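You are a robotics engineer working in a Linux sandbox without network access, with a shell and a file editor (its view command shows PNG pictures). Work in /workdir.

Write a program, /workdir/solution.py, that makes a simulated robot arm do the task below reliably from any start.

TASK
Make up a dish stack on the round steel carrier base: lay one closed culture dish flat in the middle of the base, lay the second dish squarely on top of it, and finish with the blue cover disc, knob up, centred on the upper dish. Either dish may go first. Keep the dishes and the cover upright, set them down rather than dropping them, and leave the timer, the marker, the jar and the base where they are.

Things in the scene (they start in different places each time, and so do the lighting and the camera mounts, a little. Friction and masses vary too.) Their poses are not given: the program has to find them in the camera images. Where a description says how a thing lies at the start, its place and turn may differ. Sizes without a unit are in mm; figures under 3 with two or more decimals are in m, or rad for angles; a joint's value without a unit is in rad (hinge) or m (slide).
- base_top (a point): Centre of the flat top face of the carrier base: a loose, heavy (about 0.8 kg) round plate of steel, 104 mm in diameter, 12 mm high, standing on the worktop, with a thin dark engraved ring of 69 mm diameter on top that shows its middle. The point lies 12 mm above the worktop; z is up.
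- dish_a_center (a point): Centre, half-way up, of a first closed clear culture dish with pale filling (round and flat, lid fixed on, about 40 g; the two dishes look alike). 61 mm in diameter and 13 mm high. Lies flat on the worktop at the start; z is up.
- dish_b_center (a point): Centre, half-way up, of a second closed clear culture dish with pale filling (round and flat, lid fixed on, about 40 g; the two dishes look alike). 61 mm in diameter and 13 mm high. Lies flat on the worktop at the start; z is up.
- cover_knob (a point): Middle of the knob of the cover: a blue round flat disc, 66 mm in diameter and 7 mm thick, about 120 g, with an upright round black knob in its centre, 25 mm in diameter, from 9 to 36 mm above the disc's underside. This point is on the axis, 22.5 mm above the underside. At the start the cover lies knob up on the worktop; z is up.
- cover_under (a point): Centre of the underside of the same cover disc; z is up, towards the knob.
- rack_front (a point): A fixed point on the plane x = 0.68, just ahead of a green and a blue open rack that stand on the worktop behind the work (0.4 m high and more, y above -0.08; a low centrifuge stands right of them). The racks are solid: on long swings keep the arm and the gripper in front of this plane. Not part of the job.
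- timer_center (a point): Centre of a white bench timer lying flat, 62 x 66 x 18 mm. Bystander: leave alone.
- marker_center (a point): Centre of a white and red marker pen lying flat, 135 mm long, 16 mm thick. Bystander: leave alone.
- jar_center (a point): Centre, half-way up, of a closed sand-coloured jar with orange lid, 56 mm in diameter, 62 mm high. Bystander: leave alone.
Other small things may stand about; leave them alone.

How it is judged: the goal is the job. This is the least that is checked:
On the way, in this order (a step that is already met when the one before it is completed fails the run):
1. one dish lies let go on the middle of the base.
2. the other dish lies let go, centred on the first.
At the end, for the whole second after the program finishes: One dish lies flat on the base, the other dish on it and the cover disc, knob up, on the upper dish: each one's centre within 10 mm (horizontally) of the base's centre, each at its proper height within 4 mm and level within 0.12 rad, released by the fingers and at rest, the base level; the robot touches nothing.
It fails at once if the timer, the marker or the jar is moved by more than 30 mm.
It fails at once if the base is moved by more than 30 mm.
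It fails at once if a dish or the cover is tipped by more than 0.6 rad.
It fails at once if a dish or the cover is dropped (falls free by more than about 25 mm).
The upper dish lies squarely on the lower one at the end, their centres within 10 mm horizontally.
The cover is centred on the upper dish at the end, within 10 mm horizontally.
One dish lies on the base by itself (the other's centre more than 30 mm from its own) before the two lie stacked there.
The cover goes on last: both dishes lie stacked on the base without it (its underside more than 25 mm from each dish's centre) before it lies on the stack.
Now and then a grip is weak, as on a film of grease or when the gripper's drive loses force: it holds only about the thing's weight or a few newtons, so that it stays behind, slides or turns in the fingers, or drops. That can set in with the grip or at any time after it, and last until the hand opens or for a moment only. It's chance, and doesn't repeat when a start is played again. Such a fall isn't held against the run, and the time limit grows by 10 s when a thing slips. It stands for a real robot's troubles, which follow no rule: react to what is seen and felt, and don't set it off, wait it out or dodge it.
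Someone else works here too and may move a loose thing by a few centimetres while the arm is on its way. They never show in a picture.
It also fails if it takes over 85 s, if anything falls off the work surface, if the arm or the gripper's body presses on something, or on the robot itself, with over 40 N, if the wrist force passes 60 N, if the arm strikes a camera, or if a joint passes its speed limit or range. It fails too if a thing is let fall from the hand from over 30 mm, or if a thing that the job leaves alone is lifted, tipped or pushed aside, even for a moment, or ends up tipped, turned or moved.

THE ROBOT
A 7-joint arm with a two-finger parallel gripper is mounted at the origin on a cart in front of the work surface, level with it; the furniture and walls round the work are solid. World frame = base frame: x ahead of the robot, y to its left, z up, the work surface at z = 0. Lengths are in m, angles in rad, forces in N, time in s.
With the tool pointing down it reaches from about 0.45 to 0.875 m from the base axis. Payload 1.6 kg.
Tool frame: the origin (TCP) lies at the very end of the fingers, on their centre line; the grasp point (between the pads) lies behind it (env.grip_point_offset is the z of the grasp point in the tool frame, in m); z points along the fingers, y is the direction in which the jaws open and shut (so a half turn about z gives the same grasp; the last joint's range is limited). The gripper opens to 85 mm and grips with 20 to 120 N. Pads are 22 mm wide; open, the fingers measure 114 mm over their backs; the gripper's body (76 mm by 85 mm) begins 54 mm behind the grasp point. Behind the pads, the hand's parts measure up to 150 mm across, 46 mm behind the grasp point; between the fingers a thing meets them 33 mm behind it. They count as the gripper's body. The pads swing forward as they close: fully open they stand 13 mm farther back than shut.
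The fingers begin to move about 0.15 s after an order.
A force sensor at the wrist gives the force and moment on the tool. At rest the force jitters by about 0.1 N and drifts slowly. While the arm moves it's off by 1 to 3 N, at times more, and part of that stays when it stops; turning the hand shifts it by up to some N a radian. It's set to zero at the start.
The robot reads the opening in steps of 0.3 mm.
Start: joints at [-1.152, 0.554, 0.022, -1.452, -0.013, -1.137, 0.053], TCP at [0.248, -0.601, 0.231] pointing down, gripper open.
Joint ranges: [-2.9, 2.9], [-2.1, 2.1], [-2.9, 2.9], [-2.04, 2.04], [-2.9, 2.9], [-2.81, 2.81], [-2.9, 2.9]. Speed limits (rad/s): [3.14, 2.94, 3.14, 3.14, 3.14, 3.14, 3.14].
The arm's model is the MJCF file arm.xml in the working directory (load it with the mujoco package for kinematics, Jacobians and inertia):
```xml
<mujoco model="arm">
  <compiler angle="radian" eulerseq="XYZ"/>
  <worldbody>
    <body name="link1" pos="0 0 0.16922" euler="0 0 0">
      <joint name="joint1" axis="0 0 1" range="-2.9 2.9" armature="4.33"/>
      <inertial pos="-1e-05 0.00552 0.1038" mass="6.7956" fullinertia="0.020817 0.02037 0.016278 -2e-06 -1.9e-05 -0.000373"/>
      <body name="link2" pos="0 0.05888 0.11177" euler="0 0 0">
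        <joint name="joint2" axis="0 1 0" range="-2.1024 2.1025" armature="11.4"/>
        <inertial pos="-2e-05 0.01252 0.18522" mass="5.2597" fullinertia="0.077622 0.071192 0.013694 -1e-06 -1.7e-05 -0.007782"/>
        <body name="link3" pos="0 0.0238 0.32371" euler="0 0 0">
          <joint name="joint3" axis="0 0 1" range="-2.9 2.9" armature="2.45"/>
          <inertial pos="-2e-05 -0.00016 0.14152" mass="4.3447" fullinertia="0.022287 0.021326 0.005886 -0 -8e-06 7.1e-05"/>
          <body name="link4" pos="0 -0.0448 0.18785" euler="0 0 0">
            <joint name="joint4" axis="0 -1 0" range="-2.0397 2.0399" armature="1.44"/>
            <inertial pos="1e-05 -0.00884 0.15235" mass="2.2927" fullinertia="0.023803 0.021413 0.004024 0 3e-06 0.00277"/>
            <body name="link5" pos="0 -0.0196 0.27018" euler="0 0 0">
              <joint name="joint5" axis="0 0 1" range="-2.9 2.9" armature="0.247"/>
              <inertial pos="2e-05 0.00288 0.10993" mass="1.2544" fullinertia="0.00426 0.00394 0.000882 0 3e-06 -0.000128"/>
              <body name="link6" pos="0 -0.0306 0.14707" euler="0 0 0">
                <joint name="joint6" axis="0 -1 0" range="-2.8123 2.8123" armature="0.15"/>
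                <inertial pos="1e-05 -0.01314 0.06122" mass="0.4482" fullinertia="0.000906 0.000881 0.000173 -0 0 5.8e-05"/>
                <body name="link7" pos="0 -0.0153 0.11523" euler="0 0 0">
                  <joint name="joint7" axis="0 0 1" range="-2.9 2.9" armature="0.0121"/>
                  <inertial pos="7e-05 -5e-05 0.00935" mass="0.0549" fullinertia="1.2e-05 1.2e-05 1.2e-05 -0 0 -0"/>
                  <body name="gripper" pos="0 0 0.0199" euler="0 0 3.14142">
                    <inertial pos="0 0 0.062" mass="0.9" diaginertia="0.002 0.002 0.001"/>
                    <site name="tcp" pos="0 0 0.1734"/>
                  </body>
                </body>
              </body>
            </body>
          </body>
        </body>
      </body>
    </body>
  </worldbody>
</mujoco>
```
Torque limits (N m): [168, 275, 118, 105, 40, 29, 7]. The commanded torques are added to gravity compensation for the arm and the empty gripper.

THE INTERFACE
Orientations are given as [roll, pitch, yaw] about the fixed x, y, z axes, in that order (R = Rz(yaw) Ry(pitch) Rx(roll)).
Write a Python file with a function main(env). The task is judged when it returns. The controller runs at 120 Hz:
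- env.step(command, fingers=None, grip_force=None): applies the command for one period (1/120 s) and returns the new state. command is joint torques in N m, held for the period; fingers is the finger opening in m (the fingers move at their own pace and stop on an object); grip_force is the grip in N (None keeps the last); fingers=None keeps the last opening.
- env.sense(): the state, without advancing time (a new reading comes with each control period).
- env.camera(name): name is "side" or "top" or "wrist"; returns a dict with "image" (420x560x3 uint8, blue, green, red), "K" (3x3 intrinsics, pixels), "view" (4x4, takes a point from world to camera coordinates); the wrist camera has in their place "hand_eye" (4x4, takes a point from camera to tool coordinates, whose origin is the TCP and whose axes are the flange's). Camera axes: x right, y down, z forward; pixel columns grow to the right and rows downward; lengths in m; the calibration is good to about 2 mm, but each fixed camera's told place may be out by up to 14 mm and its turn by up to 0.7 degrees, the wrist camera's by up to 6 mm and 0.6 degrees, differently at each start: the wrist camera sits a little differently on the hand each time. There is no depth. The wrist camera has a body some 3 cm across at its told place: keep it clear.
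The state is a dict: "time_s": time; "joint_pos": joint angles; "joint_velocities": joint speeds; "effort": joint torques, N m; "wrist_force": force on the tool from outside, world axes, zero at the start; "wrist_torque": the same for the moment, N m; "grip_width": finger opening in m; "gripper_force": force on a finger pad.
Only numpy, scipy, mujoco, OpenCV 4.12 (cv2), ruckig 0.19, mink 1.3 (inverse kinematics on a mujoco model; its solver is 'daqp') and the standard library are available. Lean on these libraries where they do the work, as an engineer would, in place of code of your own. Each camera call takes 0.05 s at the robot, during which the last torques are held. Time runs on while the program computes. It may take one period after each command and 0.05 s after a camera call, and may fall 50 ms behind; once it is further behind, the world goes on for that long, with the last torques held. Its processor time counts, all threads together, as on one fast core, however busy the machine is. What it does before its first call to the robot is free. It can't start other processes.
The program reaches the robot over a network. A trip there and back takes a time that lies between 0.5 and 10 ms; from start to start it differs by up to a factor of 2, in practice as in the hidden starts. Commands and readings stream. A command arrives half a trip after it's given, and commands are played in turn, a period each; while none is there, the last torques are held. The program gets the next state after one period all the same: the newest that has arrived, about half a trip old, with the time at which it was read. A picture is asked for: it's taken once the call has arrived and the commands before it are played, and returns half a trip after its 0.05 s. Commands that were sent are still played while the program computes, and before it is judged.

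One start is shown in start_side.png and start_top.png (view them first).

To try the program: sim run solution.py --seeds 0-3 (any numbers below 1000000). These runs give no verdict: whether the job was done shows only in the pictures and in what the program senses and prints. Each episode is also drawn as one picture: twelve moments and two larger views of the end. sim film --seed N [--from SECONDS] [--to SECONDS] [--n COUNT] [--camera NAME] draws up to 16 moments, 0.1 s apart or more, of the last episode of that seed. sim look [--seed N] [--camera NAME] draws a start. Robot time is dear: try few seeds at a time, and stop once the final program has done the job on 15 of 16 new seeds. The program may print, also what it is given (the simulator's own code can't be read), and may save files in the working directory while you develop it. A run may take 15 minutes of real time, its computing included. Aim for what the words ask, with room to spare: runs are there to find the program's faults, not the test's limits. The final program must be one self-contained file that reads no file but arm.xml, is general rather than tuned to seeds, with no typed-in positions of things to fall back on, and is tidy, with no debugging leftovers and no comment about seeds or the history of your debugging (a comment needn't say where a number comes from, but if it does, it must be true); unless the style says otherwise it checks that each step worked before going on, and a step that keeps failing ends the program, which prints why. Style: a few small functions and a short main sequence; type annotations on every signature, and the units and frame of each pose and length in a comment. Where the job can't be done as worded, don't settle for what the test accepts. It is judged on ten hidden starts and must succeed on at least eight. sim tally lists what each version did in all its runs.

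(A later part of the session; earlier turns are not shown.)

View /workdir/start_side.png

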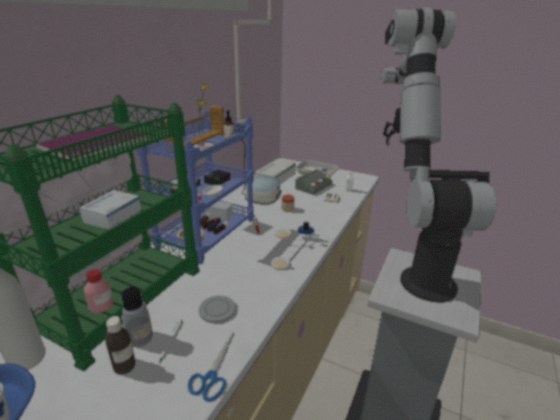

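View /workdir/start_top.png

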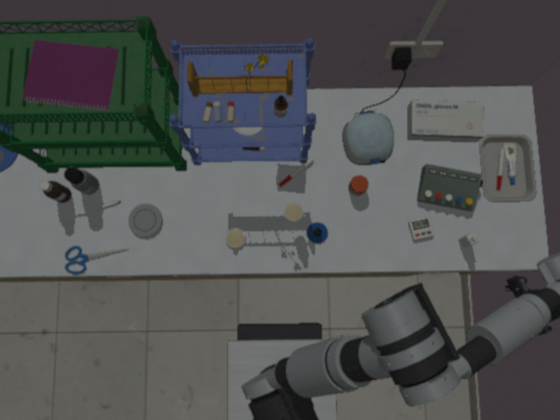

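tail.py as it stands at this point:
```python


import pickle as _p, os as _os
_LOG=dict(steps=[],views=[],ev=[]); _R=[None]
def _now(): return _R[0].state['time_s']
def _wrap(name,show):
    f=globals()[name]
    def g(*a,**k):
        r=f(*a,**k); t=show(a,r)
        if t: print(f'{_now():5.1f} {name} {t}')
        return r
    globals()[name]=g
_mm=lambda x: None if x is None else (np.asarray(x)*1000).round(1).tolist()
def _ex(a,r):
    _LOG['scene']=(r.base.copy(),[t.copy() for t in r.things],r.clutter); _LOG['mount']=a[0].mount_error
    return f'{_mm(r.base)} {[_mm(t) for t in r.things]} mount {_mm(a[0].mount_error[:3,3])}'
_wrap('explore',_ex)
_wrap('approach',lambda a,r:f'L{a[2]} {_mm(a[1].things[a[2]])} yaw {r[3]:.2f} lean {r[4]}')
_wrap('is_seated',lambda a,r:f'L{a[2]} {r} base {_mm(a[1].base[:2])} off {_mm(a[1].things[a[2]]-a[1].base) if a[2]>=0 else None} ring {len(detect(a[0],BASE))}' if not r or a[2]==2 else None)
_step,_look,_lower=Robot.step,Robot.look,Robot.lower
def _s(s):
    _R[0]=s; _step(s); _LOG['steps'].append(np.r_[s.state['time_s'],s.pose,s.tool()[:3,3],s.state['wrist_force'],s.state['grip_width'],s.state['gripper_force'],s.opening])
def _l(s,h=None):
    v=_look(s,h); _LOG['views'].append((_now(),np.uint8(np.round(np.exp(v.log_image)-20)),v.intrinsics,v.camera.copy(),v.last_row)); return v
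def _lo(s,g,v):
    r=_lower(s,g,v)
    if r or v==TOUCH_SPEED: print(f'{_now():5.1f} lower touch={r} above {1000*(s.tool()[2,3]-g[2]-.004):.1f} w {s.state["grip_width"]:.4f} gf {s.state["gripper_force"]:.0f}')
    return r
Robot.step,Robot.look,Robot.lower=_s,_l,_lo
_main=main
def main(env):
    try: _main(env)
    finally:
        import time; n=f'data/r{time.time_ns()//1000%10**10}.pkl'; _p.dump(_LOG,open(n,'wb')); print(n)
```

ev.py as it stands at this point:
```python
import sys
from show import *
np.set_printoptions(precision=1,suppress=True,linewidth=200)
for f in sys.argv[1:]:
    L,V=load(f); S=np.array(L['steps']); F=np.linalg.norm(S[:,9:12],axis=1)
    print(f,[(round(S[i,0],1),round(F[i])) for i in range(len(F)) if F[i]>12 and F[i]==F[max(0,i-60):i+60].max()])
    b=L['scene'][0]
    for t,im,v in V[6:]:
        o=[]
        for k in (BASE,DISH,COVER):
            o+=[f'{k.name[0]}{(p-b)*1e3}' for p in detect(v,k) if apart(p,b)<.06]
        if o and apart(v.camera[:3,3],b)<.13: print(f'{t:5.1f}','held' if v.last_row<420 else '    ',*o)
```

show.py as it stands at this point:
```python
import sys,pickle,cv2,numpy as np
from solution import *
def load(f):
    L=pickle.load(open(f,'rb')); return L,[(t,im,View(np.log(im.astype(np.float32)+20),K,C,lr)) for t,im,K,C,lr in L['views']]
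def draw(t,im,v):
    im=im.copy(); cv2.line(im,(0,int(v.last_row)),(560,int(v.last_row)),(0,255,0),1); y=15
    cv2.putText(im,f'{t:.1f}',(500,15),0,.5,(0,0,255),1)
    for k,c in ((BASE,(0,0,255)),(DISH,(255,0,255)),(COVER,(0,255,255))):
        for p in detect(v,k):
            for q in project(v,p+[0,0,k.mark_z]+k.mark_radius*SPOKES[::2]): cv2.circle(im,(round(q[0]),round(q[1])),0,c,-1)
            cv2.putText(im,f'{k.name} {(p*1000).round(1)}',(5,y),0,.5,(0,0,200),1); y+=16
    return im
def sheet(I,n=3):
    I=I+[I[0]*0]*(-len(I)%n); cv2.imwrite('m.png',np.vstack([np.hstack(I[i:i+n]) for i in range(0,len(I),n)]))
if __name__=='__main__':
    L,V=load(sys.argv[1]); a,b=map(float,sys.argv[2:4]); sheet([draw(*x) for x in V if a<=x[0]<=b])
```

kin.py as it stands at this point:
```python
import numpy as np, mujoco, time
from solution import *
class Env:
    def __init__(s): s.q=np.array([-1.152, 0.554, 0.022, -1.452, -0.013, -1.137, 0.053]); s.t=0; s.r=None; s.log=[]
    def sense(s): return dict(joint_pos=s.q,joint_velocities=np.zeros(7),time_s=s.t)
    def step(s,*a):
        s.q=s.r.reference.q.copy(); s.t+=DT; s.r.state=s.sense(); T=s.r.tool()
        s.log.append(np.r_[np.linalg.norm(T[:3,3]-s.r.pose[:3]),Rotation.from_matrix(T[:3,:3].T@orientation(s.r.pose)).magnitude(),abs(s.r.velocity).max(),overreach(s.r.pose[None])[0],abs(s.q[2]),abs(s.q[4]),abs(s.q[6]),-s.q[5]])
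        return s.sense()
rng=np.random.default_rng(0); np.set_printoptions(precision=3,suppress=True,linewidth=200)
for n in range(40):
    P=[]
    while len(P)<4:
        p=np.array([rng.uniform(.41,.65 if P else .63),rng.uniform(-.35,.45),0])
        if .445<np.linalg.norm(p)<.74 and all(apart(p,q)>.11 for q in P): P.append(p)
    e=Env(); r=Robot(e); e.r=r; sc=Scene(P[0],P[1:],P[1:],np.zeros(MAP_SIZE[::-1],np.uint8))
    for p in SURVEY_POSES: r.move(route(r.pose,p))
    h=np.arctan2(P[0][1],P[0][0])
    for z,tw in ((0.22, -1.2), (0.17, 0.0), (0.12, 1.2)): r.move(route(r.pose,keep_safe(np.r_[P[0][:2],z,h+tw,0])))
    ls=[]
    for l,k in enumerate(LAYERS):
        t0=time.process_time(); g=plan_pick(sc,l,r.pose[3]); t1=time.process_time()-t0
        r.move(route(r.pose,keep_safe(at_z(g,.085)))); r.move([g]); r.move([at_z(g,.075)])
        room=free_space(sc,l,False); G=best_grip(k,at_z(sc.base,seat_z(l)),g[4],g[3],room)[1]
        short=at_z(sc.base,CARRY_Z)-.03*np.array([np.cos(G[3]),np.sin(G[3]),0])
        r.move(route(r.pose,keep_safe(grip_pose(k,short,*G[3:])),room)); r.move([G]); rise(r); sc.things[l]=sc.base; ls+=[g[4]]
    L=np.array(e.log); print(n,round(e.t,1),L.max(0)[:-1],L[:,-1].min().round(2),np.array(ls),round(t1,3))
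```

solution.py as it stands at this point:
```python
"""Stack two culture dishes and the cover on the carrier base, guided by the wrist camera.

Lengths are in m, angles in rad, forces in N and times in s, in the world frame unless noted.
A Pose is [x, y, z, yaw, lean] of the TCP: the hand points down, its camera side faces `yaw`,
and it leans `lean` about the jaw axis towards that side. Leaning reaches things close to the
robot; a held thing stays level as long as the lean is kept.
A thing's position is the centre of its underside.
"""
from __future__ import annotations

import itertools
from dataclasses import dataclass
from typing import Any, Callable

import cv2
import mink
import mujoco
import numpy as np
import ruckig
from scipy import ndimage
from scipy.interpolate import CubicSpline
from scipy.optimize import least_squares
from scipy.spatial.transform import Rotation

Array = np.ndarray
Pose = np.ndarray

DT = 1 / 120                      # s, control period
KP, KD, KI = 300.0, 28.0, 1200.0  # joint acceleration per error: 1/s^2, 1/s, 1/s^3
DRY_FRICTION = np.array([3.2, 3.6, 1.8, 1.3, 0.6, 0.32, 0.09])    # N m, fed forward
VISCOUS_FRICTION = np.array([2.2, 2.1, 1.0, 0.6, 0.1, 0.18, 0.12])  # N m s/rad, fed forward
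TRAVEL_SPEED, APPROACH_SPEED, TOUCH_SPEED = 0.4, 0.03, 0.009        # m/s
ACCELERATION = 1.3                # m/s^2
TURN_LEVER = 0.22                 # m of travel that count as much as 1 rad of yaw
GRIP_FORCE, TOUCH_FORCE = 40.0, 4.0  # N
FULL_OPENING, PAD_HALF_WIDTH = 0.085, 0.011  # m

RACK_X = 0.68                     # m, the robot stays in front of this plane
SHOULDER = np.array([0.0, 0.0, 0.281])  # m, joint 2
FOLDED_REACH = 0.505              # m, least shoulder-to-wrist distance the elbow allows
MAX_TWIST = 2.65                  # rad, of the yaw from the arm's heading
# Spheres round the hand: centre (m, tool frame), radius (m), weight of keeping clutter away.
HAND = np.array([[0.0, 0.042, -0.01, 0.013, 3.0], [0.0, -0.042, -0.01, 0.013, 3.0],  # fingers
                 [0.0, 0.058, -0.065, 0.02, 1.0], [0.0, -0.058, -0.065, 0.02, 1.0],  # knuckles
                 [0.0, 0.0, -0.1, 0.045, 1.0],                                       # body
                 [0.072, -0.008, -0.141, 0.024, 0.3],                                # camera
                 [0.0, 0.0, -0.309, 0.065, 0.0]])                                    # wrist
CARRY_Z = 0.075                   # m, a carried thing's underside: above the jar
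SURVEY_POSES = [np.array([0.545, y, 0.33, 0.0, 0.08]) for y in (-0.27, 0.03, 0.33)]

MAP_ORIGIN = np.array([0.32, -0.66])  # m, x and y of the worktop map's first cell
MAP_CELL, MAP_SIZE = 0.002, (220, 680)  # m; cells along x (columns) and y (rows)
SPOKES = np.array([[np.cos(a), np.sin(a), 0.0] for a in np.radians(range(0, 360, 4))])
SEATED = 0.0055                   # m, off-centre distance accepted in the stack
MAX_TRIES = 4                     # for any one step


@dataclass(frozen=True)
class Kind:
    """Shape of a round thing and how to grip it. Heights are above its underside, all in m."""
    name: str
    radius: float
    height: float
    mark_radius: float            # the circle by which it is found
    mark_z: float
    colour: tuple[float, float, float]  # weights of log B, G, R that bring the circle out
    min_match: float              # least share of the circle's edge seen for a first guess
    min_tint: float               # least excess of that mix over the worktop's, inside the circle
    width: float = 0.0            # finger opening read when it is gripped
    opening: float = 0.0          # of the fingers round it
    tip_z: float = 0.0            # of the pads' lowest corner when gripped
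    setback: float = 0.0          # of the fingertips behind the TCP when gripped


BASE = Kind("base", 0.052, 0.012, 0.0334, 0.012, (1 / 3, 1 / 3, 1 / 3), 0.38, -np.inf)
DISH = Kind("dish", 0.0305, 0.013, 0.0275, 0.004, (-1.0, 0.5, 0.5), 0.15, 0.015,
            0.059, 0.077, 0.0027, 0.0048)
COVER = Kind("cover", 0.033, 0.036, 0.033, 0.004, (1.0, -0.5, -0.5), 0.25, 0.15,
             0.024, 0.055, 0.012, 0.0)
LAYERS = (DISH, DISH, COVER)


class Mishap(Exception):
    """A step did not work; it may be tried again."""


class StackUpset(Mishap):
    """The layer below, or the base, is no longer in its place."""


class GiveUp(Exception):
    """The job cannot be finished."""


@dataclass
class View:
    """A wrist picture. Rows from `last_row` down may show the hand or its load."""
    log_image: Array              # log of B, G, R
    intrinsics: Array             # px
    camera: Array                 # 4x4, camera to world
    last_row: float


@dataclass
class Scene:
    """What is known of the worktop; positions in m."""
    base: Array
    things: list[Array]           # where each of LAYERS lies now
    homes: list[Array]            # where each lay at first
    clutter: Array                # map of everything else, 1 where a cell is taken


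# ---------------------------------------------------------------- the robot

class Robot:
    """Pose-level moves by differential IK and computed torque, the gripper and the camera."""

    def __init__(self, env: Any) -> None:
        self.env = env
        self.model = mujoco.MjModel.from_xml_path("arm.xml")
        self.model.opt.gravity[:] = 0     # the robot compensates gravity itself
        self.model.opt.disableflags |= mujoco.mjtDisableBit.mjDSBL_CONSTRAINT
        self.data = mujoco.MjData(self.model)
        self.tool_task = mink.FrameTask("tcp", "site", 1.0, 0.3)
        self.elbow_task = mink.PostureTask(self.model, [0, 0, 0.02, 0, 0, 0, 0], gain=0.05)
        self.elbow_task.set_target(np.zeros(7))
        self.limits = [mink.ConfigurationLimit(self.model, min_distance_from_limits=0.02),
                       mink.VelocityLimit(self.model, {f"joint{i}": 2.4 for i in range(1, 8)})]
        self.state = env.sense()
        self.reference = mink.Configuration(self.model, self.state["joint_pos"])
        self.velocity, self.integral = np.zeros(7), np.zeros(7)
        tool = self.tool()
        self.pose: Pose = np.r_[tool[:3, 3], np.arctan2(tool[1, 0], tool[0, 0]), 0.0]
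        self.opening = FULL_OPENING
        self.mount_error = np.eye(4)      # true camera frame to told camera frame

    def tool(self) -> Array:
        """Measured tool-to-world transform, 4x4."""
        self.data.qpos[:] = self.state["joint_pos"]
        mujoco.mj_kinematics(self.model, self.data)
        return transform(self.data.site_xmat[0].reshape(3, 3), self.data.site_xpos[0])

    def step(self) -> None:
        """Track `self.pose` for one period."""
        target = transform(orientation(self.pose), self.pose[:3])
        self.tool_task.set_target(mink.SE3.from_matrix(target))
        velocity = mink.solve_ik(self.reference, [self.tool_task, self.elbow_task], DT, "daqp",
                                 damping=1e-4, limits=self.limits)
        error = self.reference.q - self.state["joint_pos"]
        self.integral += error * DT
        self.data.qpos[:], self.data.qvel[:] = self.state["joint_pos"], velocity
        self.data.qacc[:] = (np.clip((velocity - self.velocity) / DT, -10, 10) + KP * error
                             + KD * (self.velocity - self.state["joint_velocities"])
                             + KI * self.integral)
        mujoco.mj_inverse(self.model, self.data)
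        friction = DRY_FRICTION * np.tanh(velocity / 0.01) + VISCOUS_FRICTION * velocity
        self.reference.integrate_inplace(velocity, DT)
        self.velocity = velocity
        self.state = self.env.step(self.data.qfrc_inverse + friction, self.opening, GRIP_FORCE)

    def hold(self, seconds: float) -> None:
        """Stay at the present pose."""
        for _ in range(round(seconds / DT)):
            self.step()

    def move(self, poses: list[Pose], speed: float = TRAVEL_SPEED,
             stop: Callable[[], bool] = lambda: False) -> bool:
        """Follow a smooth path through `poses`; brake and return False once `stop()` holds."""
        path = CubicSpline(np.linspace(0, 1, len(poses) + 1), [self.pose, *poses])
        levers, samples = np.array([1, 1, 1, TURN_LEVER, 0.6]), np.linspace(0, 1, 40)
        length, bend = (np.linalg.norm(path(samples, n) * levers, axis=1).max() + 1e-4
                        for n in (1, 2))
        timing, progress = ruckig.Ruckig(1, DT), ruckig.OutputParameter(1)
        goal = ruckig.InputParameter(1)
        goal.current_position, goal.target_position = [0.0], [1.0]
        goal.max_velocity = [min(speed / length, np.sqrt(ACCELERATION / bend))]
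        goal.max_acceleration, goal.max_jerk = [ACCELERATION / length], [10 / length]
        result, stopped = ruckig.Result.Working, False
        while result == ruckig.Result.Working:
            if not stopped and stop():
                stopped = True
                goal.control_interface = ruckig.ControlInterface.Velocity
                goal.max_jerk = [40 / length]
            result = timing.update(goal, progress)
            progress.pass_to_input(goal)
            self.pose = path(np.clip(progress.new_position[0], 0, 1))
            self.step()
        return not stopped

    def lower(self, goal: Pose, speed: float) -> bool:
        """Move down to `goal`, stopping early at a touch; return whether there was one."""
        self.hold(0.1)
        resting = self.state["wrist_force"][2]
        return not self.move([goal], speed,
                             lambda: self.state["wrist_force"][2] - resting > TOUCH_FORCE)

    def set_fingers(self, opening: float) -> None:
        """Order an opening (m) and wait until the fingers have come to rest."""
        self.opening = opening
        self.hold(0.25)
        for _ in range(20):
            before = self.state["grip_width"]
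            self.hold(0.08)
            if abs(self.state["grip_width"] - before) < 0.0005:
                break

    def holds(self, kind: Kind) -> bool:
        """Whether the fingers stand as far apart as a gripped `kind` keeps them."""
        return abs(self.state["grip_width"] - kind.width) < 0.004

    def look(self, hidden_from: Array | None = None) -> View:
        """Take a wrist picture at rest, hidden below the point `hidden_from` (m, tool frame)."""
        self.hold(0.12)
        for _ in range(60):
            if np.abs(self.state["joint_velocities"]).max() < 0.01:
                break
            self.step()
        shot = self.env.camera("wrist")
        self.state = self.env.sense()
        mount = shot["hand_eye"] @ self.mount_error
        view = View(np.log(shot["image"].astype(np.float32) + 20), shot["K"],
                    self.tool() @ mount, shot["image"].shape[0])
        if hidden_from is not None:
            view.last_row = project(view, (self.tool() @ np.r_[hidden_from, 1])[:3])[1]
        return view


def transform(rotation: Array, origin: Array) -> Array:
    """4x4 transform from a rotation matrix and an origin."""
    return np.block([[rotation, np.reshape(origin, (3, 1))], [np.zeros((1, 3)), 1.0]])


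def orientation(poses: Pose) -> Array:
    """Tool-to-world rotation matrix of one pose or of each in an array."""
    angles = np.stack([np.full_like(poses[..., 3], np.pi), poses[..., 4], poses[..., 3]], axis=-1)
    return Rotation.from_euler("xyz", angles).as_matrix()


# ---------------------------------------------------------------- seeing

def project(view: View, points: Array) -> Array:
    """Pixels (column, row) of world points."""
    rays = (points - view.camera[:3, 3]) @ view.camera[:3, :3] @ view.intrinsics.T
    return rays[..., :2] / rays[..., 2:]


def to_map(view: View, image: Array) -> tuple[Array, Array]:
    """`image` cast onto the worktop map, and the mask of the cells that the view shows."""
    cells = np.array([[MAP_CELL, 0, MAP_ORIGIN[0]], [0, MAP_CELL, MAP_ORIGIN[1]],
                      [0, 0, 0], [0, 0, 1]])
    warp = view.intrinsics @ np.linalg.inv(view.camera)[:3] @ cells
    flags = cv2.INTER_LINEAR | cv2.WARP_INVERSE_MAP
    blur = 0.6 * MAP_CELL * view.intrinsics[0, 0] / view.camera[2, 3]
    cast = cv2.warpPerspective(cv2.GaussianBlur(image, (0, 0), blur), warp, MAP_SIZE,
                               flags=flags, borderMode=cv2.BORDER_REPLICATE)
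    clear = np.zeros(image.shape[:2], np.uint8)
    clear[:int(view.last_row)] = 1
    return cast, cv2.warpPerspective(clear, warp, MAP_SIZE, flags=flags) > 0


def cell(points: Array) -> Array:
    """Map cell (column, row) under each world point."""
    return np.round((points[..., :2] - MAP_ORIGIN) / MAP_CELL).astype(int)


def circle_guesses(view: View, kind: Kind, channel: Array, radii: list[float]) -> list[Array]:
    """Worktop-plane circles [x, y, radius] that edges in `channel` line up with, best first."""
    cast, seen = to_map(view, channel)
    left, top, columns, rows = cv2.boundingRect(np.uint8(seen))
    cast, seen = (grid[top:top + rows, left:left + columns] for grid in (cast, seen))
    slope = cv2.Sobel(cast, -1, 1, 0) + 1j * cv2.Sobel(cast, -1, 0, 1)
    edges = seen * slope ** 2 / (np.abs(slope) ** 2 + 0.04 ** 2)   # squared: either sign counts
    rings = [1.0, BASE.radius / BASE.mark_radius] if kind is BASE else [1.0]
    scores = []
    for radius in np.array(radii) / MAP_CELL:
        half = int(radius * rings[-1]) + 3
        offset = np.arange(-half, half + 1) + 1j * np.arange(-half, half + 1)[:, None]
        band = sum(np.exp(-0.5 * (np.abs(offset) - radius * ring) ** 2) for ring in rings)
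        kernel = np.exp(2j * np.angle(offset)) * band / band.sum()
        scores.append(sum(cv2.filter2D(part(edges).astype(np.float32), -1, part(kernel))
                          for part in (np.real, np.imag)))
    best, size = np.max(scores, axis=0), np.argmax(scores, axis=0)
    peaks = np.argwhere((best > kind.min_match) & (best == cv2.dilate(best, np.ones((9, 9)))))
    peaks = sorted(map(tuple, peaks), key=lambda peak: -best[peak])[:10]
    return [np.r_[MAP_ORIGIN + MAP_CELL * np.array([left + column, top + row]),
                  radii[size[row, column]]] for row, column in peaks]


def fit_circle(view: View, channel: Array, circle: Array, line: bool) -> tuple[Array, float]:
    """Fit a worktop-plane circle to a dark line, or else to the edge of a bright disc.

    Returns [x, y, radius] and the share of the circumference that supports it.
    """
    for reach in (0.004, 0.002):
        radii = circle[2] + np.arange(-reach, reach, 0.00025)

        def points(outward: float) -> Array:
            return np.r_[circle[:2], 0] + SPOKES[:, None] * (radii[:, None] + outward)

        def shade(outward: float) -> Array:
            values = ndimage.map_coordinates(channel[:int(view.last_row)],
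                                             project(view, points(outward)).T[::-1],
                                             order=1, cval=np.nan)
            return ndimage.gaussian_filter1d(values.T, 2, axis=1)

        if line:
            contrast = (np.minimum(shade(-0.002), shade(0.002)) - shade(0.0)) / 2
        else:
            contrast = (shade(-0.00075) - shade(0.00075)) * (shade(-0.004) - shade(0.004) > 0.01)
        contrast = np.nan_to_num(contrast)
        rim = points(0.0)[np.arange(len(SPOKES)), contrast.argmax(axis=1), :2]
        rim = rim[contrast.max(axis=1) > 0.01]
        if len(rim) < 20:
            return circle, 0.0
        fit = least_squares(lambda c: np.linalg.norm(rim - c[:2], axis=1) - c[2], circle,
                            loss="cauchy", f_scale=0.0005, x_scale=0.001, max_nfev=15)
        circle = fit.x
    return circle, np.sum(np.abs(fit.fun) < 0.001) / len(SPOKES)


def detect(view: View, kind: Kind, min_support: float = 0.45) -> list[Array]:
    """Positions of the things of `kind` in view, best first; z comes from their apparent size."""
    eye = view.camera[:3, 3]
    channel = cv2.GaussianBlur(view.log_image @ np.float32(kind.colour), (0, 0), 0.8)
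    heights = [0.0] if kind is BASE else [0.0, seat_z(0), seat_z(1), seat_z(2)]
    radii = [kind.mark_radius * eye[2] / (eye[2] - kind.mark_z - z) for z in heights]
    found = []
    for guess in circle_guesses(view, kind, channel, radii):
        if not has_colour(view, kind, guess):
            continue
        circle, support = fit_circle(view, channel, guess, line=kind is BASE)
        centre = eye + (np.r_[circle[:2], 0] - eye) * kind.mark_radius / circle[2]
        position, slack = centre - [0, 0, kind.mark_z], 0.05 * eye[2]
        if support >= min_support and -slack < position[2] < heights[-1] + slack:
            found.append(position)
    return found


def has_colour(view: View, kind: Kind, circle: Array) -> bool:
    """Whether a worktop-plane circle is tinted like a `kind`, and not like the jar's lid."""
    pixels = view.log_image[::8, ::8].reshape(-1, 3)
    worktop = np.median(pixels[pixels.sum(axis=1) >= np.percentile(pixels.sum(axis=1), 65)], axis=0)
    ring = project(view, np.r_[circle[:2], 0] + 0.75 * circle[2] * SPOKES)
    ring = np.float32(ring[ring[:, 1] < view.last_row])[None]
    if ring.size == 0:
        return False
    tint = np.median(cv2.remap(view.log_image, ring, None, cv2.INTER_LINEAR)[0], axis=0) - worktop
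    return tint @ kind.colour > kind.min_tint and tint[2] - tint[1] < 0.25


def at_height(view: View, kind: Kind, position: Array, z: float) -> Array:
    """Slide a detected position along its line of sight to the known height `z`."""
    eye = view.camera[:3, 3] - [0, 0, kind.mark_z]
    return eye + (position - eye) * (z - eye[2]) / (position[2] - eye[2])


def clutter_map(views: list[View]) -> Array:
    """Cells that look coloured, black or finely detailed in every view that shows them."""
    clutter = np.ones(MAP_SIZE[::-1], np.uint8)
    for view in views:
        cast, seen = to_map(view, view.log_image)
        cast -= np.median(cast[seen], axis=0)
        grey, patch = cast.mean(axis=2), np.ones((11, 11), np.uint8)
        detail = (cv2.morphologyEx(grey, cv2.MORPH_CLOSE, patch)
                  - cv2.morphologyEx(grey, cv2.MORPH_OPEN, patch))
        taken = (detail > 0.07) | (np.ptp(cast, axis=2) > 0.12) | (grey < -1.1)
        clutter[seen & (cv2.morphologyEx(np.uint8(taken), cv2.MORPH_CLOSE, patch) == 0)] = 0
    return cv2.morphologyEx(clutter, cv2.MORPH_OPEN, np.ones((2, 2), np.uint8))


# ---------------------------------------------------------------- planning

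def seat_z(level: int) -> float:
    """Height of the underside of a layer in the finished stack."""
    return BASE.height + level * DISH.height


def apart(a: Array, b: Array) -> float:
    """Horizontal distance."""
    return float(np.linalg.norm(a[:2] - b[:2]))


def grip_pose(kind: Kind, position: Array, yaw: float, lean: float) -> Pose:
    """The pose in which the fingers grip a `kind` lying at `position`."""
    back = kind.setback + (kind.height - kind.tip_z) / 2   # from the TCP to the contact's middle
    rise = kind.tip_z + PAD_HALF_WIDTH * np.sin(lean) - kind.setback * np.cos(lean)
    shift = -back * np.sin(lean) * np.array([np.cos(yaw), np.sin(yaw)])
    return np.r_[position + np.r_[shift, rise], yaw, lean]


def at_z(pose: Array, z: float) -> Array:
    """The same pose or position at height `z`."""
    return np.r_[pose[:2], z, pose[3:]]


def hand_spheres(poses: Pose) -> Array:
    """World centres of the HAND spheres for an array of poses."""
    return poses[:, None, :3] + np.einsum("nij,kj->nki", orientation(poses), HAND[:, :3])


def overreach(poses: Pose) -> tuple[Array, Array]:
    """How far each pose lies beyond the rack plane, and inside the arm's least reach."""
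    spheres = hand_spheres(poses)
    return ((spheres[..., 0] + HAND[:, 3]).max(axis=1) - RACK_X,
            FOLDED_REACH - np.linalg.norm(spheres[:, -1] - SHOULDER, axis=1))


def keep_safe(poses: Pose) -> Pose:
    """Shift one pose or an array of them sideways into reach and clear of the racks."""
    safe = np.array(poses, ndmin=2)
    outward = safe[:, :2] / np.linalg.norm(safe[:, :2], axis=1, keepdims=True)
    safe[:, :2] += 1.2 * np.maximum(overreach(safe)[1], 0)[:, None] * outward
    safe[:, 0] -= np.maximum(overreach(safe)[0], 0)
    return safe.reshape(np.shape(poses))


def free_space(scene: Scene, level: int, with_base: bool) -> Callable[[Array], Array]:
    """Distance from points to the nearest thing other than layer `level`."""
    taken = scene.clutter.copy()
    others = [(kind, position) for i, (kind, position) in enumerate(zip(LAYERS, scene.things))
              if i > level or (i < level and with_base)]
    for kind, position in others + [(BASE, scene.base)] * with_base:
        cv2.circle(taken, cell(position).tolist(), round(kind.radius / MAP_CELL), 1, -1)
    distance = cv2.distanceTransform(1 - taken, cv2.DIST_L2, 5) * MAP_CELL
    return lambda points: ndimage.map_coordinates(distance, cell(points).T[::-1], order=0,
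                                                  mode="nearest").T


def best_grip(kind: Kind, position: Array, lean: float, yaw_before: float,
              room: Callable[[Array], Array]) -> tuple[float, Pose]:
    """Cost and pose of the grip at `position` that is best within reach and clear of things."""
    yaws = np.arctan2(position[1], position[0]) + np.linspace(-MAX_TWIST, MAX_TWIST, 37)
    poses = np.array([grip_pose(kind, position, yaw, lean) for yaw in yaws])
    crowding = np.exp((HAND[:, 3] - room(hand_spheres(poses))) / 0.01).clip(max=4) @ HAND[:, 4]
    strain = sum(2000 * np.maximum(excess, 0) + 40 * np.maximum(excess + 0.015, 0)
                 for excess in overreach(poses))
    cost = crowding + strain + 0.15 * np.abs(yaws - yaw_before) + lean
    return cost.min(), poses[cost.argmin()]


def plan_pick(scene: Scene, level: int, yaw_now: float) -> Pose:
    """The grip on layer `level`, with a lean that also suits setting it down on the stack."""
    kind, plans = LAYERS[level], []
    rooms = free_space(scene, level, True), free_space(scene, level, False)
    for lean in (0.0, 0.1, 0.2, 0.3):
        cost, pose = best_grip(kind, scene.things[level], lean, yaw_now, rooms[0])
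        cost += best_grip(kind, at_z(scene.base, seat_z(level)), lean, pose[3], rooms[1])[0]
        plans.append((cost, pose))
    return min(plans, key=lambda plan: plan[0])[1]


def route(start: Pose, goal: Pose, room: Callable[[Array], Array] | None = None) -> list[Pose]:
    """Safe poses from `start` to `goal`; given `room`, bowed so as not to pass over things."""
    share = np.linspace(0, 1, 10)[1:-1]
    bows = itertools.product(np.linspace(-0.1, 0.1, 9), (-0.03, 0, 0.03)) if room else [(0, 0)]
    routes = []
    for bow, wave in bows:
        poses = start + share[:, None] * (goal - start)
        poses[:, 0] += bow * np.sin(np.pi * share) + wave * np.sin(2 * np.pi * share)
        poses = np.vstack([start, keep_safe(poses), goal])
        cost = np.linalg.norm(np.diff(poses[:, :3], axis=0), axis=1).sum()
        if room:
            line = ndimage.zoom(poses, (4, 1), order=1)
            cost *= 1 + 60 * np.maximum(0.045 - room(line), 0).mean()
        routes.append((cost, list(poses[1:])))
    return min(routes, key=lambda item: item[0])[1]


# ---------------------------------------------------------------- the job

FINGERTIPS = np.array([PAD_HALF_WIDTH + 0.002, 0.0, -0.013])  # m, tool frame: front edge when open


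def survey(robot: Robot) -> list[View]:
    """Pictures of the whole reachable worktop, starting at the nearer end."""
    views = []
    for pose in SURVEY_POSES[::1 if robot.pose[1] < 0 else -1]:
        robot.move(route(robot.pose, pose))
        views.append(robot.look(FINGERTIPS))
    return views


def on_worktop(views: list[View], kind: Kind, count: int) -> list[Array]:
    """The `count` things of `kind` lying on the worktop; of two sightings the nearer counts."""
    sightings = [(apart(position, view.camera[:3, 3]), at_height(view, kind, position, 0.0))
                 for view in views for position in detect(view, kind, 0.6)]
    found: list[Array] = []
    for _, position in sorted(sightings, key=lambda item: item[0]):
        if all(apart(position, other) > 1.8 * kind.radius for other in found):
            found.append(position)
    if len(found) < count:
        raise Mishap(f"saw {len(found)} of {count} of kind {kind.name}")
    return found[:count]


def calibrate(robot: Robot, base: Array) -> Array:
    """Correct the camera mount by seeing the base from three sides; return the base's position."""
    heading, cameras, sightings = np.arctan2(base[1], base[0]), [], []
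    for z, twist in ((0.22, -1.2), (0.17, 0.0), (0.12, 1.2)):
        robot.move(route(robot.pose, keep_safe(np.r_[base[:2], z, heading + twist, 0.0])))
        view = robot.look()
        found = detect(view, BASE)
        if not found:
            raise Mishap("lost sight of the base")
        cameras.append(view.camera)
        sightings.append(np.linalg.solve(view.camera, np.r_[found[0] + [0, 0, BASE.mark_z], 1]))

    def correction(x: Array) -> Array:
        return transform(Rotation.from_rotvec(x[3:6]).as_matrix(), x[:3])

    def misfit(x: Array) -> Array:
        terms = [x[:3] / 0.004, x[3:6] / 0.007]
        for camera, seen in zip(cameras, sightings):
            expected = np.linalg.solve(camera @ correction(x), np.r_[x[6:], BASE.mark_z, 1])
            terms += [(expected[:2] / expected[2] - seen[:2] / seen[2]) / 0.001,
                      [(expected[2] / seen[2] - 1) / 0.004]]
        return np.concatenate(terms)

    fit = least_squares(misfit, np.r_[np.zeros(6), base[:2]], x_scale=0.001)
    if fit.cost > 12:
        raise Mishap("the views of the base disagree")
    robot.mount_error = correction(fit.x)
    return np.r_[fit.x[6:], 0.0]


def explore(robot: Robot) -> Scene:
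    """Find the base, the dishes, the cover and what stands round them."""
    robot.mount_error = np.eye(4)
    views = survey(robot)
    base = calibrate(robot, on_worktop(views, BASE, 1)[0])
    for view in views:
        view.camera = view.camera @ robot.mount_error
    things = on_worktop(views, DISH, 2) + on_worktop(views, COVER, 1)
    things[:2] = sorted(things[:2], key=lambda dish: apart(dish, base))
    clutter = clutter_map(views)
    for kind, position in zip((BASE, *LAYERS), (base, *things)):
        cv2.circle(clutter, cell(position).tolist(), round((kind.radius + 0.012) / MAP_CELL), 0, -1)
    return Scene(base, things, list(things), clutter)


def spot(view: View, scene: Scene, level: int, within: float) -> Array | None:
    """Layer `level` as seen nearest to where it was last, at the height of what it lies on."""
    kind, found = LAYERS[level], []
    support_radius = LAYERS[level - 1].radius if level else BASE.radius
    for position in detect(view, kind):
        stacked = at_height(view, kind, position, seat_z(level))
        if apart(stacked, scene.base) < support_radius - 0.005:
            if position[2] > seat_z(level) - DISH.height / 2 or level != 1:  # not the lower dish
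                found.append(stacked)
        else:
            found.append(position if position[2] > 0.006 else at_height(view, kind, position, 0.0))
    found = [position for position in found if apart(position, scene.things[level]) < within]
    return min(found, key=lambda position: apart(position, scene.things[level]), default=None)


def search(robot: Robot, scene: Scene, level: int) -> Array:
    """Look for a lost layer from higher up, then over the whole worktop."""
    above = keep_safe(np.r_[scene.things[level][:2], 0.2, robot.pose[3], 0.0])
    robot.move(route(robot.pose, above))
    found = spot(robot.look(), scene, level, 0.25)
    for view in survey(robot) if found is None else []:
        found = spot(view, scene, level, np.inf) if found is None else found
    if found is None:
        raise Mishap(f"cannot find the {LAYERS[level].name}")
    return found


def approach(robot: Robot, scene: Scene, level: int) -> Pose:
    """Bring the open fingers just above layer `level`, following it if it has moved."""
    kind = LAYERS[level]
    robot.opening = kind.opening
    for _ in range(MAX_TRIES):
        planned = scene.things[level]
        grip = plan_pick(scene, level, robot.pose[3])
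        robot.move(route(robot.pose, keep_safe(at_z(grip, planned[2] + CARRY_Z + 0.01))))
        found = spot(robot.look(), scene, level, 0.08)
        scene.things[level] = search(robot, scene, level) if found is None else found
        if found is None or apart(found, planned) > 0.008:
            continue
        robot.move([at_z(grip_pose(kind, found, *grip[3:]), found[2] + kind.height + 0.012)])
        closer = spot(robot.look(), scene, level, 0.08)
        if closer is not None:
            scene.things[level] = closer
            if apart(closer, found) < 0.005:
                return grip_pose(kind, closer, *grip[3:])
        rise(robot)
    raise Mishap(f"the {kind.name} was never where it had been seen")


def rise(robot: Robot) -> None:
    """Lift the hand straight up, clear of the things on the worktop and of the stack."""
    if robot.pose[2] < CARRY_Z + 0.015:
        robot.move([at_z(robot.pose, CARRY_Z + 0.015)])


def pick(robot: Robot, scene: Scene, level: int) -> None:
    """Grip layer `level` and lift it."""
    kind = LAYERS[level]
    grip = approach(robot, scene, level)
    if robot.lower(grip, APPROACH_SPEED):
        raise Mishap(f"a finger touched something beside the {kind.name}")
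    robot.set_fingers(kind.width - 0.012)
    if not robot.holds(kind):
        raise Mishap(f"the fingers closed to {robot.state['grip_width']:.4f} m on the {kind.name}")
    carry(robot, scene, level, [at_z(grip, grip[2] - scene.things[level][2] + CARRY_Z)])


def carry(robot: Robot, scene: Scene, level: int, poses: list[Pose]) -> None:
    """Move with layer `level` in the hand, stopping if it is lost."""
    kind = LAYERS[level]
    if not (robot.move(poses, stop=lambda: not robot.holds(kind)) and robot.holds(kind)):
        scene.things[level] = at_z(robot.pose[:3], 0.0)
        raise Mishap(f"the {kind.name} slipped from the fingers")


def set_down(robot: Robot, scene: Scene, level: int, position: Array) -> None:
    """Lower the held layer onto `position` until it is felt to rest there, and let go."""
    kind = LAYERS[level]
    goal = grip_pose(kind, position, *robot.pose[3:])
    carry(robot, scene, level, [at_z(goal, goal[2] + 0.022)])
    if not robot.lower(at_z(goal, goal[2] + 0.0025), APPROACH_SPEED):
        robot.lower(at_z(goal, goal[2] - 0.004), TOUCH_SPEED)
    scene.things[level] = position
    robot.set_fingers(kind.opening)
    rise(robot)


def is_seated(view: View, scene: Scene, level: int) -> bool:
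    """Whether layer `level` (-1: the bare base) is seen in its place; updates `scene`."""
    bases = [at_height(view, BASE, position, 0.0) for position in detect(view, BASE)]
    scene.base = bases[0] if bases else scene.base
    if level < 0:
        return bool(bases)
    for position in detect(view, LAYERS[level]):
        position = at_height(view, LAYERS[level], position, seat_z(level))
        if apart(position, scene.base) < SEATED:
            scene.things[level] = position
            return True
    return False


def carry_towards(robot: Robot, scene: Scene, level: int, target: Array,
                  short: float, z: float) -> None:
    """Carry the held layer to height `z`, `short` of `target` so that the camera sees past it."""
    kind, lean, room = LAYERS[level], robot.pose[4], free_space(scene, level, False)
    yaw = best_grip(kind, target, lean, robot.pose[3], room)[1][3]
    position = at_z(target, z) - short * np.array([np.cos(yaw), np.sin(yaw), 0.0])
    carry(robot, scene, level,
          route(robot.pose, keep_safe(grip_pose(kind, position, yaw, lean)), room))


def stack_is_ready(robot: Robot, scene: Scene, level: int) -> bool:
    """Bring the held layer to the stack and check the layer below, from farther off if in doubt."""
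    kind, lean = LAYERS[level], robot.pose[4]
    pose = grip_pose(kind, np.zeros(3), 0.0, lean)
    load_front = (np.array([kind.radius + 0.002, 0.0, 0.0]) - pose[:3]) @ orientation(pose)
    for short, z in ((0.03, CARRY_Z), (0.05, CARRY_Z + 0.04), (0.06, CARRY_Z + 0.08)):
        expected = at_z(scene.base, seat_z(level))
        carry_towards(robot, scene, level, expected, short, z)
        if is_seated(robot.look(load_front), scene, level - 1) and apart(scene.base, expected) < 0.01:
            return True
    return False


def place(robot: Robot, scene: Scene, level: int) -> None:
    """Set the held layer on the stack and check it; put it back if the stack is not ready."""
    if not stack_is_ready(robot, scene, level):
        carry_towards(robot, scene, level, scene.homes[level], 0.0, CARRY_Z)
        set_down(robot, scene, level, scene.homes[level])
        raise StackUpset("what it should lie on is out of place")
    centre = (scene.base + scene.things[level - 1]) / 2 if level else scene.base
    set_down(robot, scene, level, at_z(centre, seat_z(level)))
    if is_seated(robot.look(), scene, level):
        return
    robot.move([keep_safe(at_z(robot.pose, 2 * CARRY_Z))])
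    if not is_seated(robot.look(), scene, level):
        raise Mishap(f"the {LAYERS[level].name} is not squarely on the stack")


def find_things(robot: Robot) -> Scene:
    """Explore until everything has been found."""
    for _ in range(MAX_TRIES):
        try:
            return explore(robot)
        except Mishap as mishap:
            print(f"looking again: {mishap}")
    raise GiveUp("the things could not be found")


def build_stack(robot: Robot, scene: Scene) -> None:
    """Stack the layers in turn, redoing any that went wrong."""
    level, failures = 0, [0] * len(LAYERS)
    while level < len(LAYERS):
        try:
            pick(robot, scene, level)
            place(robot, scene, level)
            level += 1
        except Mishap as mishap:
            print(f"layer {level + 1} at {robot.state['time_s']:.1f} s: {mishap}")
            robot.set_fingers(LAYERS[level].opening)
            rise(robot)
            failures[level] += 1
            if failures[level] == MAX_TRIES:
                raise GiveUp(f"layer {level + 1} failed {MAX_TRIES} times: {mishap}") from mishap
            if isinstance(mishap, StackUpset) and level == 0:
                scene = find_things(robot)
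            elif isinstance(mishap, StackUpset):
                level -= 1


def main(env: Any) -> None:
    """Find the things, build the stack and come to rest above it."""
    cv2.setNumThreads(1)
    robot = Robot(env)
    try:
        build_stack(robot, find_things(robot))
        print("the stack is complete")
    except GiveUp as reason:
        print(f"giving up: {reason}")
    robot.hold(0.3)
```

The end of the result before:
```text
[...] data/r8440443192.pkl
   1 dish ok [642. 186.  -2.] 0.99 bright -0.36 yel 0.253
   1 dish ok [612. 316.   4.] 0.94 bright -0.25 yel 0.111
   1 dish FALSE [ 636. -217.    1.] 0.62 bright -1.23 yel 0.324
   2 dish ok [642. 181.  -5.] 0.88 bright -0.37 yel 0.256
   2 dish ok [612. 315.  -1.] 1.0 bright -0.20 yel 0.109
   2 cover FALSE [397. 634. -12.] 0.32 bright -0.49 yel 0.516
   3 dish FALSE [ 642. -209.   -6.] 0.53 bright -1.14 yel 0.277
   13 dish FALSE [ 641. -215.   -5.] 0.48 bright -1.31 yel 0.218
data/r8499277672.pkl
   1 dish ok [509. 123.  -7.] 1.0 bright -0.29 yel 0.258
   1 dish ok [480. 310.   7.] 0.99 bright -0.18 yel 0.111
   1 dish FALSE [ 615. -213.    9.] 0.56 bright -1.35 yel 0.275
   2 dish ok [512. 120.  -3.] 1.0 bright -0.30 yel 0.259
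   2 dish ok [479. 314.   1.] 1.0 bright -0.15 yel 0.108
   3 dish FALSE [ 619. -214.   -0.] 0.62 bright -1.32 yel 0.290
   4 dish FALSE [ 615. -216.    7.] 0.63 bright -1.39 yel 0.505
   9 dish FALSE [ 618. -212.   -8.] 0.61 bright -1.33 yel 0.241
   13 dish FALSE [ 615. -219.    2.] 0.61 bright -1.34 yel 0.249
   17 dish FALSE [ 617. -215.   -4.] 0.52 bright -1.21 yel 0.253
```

```bash
cd /workdir; python - <<'E'
s=open('solution.py').read()
def rep(a,b):
    global s
    assert s.count(a)==1,(s.count(a),a); s=s.replace(a,b)
def block(a,b,t):
    global s
    i=s.index(a); j=s.index(b,i); s=s[:i]+t+s[j:]
rep("import itertools\n","import gc\nimport itertools\n")
rep("    cv2.setNumThreads(1)\n","    gc.disable()                  # its pauses would stall the control loop\n    cv2.setNumThreads(1)\n")
block("    def step(self)","    def hold",'''    def torque(self) -> Array:
        """Advance the joint reference one period towards `self.pose`; the torques to track it."""
        target = transform(orientation(self.pose), self.pose[:3])
        self.tool_task.set_target(mink.SE3.from_matrix(target))
        velocity = mink.solve_ik(self.reference, [self.tool_task, self.elbow_task], DT, "daqp",
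                                 damping=1e-4, limits=self.limits)
        error = self.reference.q - self.state["joint_pos"]
        self.integral += np.clip(error, -0.01, 0.01) * DT
        self.data.qpos[:], self.data.qvel[:] = self.state["joint_pos"], velocity
        self.data.qacc[:] = (np.clip((velocity - self.velocity) / DT, -10, 10) + KP * error
                             + KD * (self.velocity - self.state["joint_velocities"])
                             + KI * self.integral)
        mujoco.mj_inverse(self.model, self.data)
        self.reference.integrate_inplace(velocity, DT)
        self.velocity = velocity
        friction = DRY_FRICTION * np.tanh(velocity / 0.01) + VISCOUS_FRICTION * velocity
        return self.data.qfrc_inverse + friction

    def step(self) -> None:
        """Track `self.pose` for one period."""
        self.state = self.env.step(self.torque(), self.opening, GRIP_FORCE)

''')
rep('''        result, stopped = ruckig.Result.Working, False
''','''        self.hold(2 * DT)
        result, stopped, clock = ruckig.Result.Working, False, self.state["time_s"]
''')
rep('''0, 1))
            self.step()
''','''0, 1))
            if self.state["time_s"] - clock > 1.5 * DT:
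                self.torque()     # periods were missed and the arm ran on: catch up with it
            else:
                self.step()
            clock += DT
''')
block("    def look(","def transform",'''    def look(self) -> View:
        """Come to rest and take a wrist picture."""
        self.hold(0.12)
        for _ in range(60):
            if np.abs(self.state["joint_velocities"]).max() < 0.01:
                break
            self.step()
        shot = self.env.camera("wrist")
        self.state = self.env.sense()
        return View(np.log(shot["image"].astype(np.float32) + 20), shot["K"], self.tool(),
                    self.tool() @ shot["hand_eye"] @ self.mount_error)


''')
block('    """A wrist picture. Rows','\n\n@dataclass\nclass Scene','''    """A wrist picture and where it was taken from."""
    log_image: Array              # log of B, G, R
    intrinsics: Array             # px
    tool: Array                   # 4x4, tool to world
    camera: Array                 # 4x4, camera to world
''')
rep('''def to_map(view: View, image: Array) -> tuple[Array, Array]:
    """`image` cast onto the worktop map, and the mask of the cells that the view shows."""''','''def to_map(view: View, image: Array) -> tuple[Array, Array]:
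    """`image` cast onto the worktop map, and the mask of the cells that it covers."""''')
rep('''    clear = np.zeros(image.shape[:2], np.uint8)
    clear[:int(view.last_row)] = 1
    return cast, cv2.warpPerspective(clear, warp, MAP_SIZE, flags=flags) > 0
''','''    covered = cv2.warpPerspective(np.ones(image.shape[:2], np.uint8), warp, MAP_SIZE, flags=flags)
    return cast, covered > 0
''')
rep('''            values = ndimage.map_coordinates(channel[:int(view.last_row)],
                                             project(view, points(outward)).T[::-1],
''','''            values = ndimage.map_coordinates(channel, project(view, points(outward)).T[::-1],
''')
block("def has_colour","def at_height",'''def has_colour(view: View, kind: Kind, circle: Array) -> bool:
    """Whether a worktop-plane circle is tinted like a `kind`, and is no part of the jar."""
    pixels = view.log_image[::8, ::8].reshape(-1, 3)
    worktop = np.median(pixels[pixels.sum(axis=1) >= np.percentile(pixels.sum(axis=1), 65)], axis=0)

    def tint(z: float, radius: float) -> Array:
        ring = np.float32(project(view, np.r_[circle[:2], z] + radius * SPOKES))[None]
        colours = cv2.remap(view.log_image, ring, None, cv2.INTER_LINEAR,
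                            borderMode=cv2.BORDER_REPLICATE)[0]
        return np.median(colours, axis=0) - worktop

    inside, lid = tint(0.0, 0.75 * circle[2]), tint(JAR_HEIGHT, 0.005)
    orange = max(inside[2] - inside[1], lid[2] - lid[1]) > 0.25
    too_dark = kind is DISH and inside.mean() < -0.7
    return inside @ kind.colour > kind.min_tint and not orange and not too_dark


''')
rep("if support >= min_support and -slack < position[2] < heights[-1] + slack:","if (support >= min_support and -slack < position[2] < heights[-1] + slack\n                and position[0] < RACK_X + kind.radius):")
rep("        cast, seen = to_map(view, view.log_image)\n","        finger_row = int(project(view, (view.tool @ FINGERTIP)[:3])[1])\n        cast, seen = to_map(view, view.log_image[:finger_row])\n")
block("FINGERTIPS = ","def on_worktop",'''def survey(robot: Robot, shift: float = 0.0) -> list[View]:
    """Pictures of the reachable worktop, nearer end first, from `shift` (m) farther left."""
    views = []
    for pose in SURVEY_POSES[::1 if robot.pose[1] < 0 else -1]:
        robot.move(route(robot.pose, pose + [0, shift, 0, 0, 0]))
        views.append(robot.look())
    return views


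''')
rep("CARRY_Z = 0.075                   # m, a carried thing's underside: above the jar","JAR_HEIGHT = 0.062                # m, the tallest of the things standing about\nCARRY_Z = JAR_HEIGHT + 0.013      # m, of a carried thing's underside")
rep("\nRACK_X =","FINGERTIP = np.array([0.013, 0.0, -0.013, 1.0])  # m, tool frame: just ahead of the open fingers\n\nRACK_X =")
rep("def explore(robot: Robot)","def explore(robot: Robot, shift: float)")
rep("views = survey(robot)\n","views = survey(robot, shift)\n")
rep('''    """Explore until everything has been found."""
    for _ in range(MAX_TRIES):
        try:
            return explore(robot)''','''    """Explore, from other viewpoints each time, until everything has been found."""
    for shift in (0.0, 0.06, -0.06):
        try:
            return explore(robot, shift)''')
block("    kind, lean = LAYERS[level], robot.pose[4]\n    pose = grip","        expected =","    for short, z in ((0.02, CARRY_Z), (0.04, CARRY_Z + 0.03), (0.06, CARRY_Z + 0.07)):\n")
rep("robot.look(load_front)","robot.look()")
rep("(0.0, 0.1, 0.2, 0.3)","(0.0, 0.1, 0.2, 0.3, 0.38)")
open('solution.py','w').write(s)

t=open('tail.py').read()
t=t.replace("def _l(s,h=None):\n    v=_look(s,h)","def _l(s):\n    v=_look(s)").replace("v.last_row","v.tool")
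open('tail.py','w').write(t)
t=open('show.py').read()
t=t.replace("K,C,lr)) for","K,lr,C)) for").replace(" cv2.line(im,(0,int(v.last_row)),(560,int(v.last_row)),(0,255,0),1);","").replace("from solution import *","from solution import *\nnp.set_printoptions(suppress=True)")
open('show.py','w').write(t)
E
sed -i "s/'held' if v.last_row<420 else '    ',//" ev.py
cat > fp.py <<'E'
from show import *
import sys
np.set_printoptions(precision=1,suppress=True,linewidth=200)
for f in sys.argv[1:]:
    L,V=load(f); b,T,_=L['scene']; o=[]
    for n,(t,im,v) in enumerate(V):
      for k in (BASE,DISH,COVER):
        for p in detect(v,k):
            ref=[b] if k is BASE else [b]+T[:2] if k is DISH else [b,T[2]]
            if min(apart(at_height(v,k,p,0),q) for q in ref)>(.006 if k is BASE else .04): o.append((n,k.name,(p*1e3).round().tolist()))
    cnt=[[len(detect(v,k,.6)) for t,im,v in V[:3]] for k in (BASE,DISH,COVER)]
    print(f,cnt,o)
E
python fp.py data/r*.pkl; python ev.py data/r8372498874.pkl data/r844*.pkl data/r8437*.pkl
sed -i 's/uniform(.41,.65 if P else .63)/uniform(.395 if P else .43,.655 if P else .63)/; s/.445<np/.40<np/; s/range(40)/range(25)/; s/rng.uniform(-.35,.45),0\])/rng.uniform(-.35,.45),0]); p[0]=rng.choice([p[0],.40 if P else .43,.65 if P else .63])/' kin.py; python kin.py
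```

```text
data/r7980392445.pkl [[1, 1, 1], [1, 1, 1], [0, 0, 1]] [(0, 'base', [581.0, 63.0, 3.0]), (1, 'base', [582.0, 64.0, 0.0]), (2, 'base', [582.0, 63.0, -1.0]), (3, 'base', [589.0, 64.0, -0.0]), (4, 'base', [582.0, 63.0, -0.0]), (5, 'base', [580.0, 56.0, 0.0])]
data/r7983655593.pkl [[0, 1, 1], [1, 1, 1], [1, 1, 1]] [(2, 'base', [509.0, 152.0, 0.0])]
data/r8067370516.pkl [[0, 1, 1], [0, 2, 2], [1, 1, 0]] [(1, 'base', [488.0, 206.0, 4.0]), (2, 'cover', [397.0, 630.0, -7.0]), (41, 'base', [478.0, 208.0, 2.0])]
data/r8372498874.pkl [[0, 1, 1], [0, 2, 2], [1, 1, 0]] [(1, 'base', [488.0, 206.0, 4.0]), (2, 'cover', [397.0, 630.0, -7.0])]
data/r8435533574.pkl [[0, 1, 1], [2, 2, 1], [1, 1, 0]] [(1, 'base', [528.0, 335.0, -4.0])]
data/r8437453918.pkl [[0, 1, 1], [1, 1, 1], [1, 1, 1]] [(2, 'cover', [383.0, 626.0, 0.0])]
data/r8438075667.pkl [[1, 1, 0], [1, 2, 1], [0, 1, 1]] []
data/r8440443192.pkl [[1, 1, 0], [0, 2, 2], [1, 1, 0]] []
data/r8499277672.pkl [[1, 0, 0], [0, 2, 2], [0, 0, 1]] []
data/r8372498874.pkl [(np.float64(13.3), 23), (np.float64(16.9), 17), (np.float64(21.9), 24), (np.float64(26.3), 24), (np.float64(29.9), 15), (np.float64(35.5), 18), (np.float64(40.7), 13)]
 15.1 b[ 0.2 -0.  -0.1]
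 18.1 b[0.1 0.4 3.4] d[ 1.  -0.1 11.3]
 28.1 b[ 0.1 -0.4  3.2] d[ 0.8 -0.  11.8]
 31.2 b[ 0.1 -0.1  2.3] d[ 0.6 -1.7 23.4]
 38.0 b[ 0.4 -0.5  2. ] d[ 6.5  1.7 36.1]
 38.7 b[ 0.2 -0.3  3.6] d[ 0.6 -0.9 24.6]
 41.9 b[-0.8 -0.7 -1.5] c[ 0.7 -1.2 39. ]
data/r8440443192.pkl [(np.float64(16.7), 25), (np.float64(22.0), 14), (np.float64(28.2), 23), (np.float64(33.0), 14), (np.float64(40.2), 17), (np.float64(44.1), 12)]
 20.1 b[-0.1  0.3 -0.1]
 23.2 b[-0.1  0.4  0.6] d[ 0.1  0.6 13.1]
 31.3 b[-0.3  0.5  2.4] d[ 0.3 -0.3 11.4]
 34.3 b[-0.2  0.7  1. ] d[ 1.4 -0.8 23.1]
 42.3 b[-0.4  0.2  4.3] d[ 0.1 -0.  24.8]
 45.3 c[ 0.3  0.8 36.5]
data/r8437453918.pkl [(np.float64(13.1), 22), (np.float64(24.0), 22), (np.float64(28.8), 14), (np.float64(33.8), 18)]
 14.8 b[ 0.1  0.1 -0.2]
 18.3 b[-0.1  0.7  4.4] d[ 0.4 -0.3 11.9]
 26.9 b[ 0.3 -0.2  4.9] d[ 0.5 -0.2 11.8]
 30.0 b[0.7 0.1 4.2] d[-0.3 -1.2 23.6]
 35.8 b[ 0.6 -0.3  2.4] d[ 4.8  0.4 31.8]
 38.6 b[-0.1 -0.4 -0.7] c[ 1.7 -0.4 38.8]
0 24.4 [0.    0.    1.766 0.    0.05  0.303 2.598] 0.34 [0.1 0.2 0. ] 0.01
1 26.6 [0.    0.    1.845 0.    0.064 0.763 2.374] 0.43 [0.1  0.38 0.2 ] 0.01
2 28.2 [0.    0.    2.167 0.005 0.061 0.838 2.428] 0.37 [0.3  0.38 0.3 ] 0.013
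3 31.1 [0.    0.    1.847 0.002 0.056 0.6   2.522] 0.29 [0.2 0.3 0.3] 0.011
4 29.3 [0.    0.    1.916 0.001 0.058 0.582 2.636] 0.43 [0.1  0.1  0.38] 0.011
5 24.2 [0.    0.    1.96  0.002 0.065 0.55  2.226] 0.29 [0.3  0.38 0.3 ] 0.01
6 30.0 [0.    0.    1.771 0.004 0.092 0.361 2.522] 0.44 [0.2 0.2 0.1] 0.012
7 32.0 [0.    0.    1.829 0.005 0.057 0.539 2.422] 0.39 [0.3 0.1 0.3] 0.011
8 28.7 [0.    0.    2.049 0.005 0.059 0.529 2.626] 0.33 [0.1 0.3 0.3] 0.01
9 25.9 [0.    0.    1.767 0.    0.1   0.96  2.641] 0.19 [0.38 0.38 0.1 ] 0.011
10 25.6 [0.    0.    1.962 0.    0.067 0.62  2.28 ] 0.28 [0.3  0.3  0.38] 0.01
11 24.8 [0.    0.    1.766 0.001 0.046 0.235 2.317] 0.51 [0.1 0.1 0.2] 0.01
12 25.7 [ 0.     0.     1.769 -0.001  0.065  0.546  2.183] 0.29 [0.3 0.3 0.3] 0.009
13 28.1 [0.    0.    1.826 0.006 0.061 0.736 2.397] 0.37 [0.38 0.3  0.2 ] 0.011
14 27.1 [0.    0.    1.764 0.    0.068 0.566 2.529] 0.37 [0.1 0.1 0.3] 0.01
15 24.6 [0.    0.    1.805 0.004 0.056 0.439 2.537] 0.39 [0.1 0.1 0.3] 0.011
16 26.7 [ 0.     0.     1.766 -0.008  0.037  0.301  1.336] 0.63 [0.  0.2 0.2] 0.009
17 25.0 [ 0.     0.     1.767 -0.028  0.04   0.264  2.013] 0.55 [0.  0.  0.2] 0.01
18 31.5 [0.    0.    1.774 0.003 0.059 0.819 2.627] 0.25 [0.1  0.38 0.3 ] 0.012
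19 29.0 [0.    0.    1.772 0.002 0.054 0.617 2.516] 0.29 [0.2  0.3  0.38] 0.009
20 24.6 [0.    0.    1.757 0.    0.097 1.046 2.548] 0.18 [0.38 0.1  0.1 ] 0.011
21 21.9 [ 0.     0.     1.766 -0.013  0.037  0.148  1.278] 0.59 [0.  0.2 0. ] 0.011
22 32.1 [0.    0.    1.915 0.004 0.06  0.578 2.468] 0.44 [0.1  0.38 0.3 ] 0.011
23 24.1 [ 0.     0.     1.768 -0.001  0.054  0.637  2.17 ] 0.31 [0.3  0.38 0.3 ] 0.01
24 27.2 [0.    0.    2.009 0.004 0.074 0.662 2.384] 0.33 [0.38 0.3  0.3 ] 0.01
```

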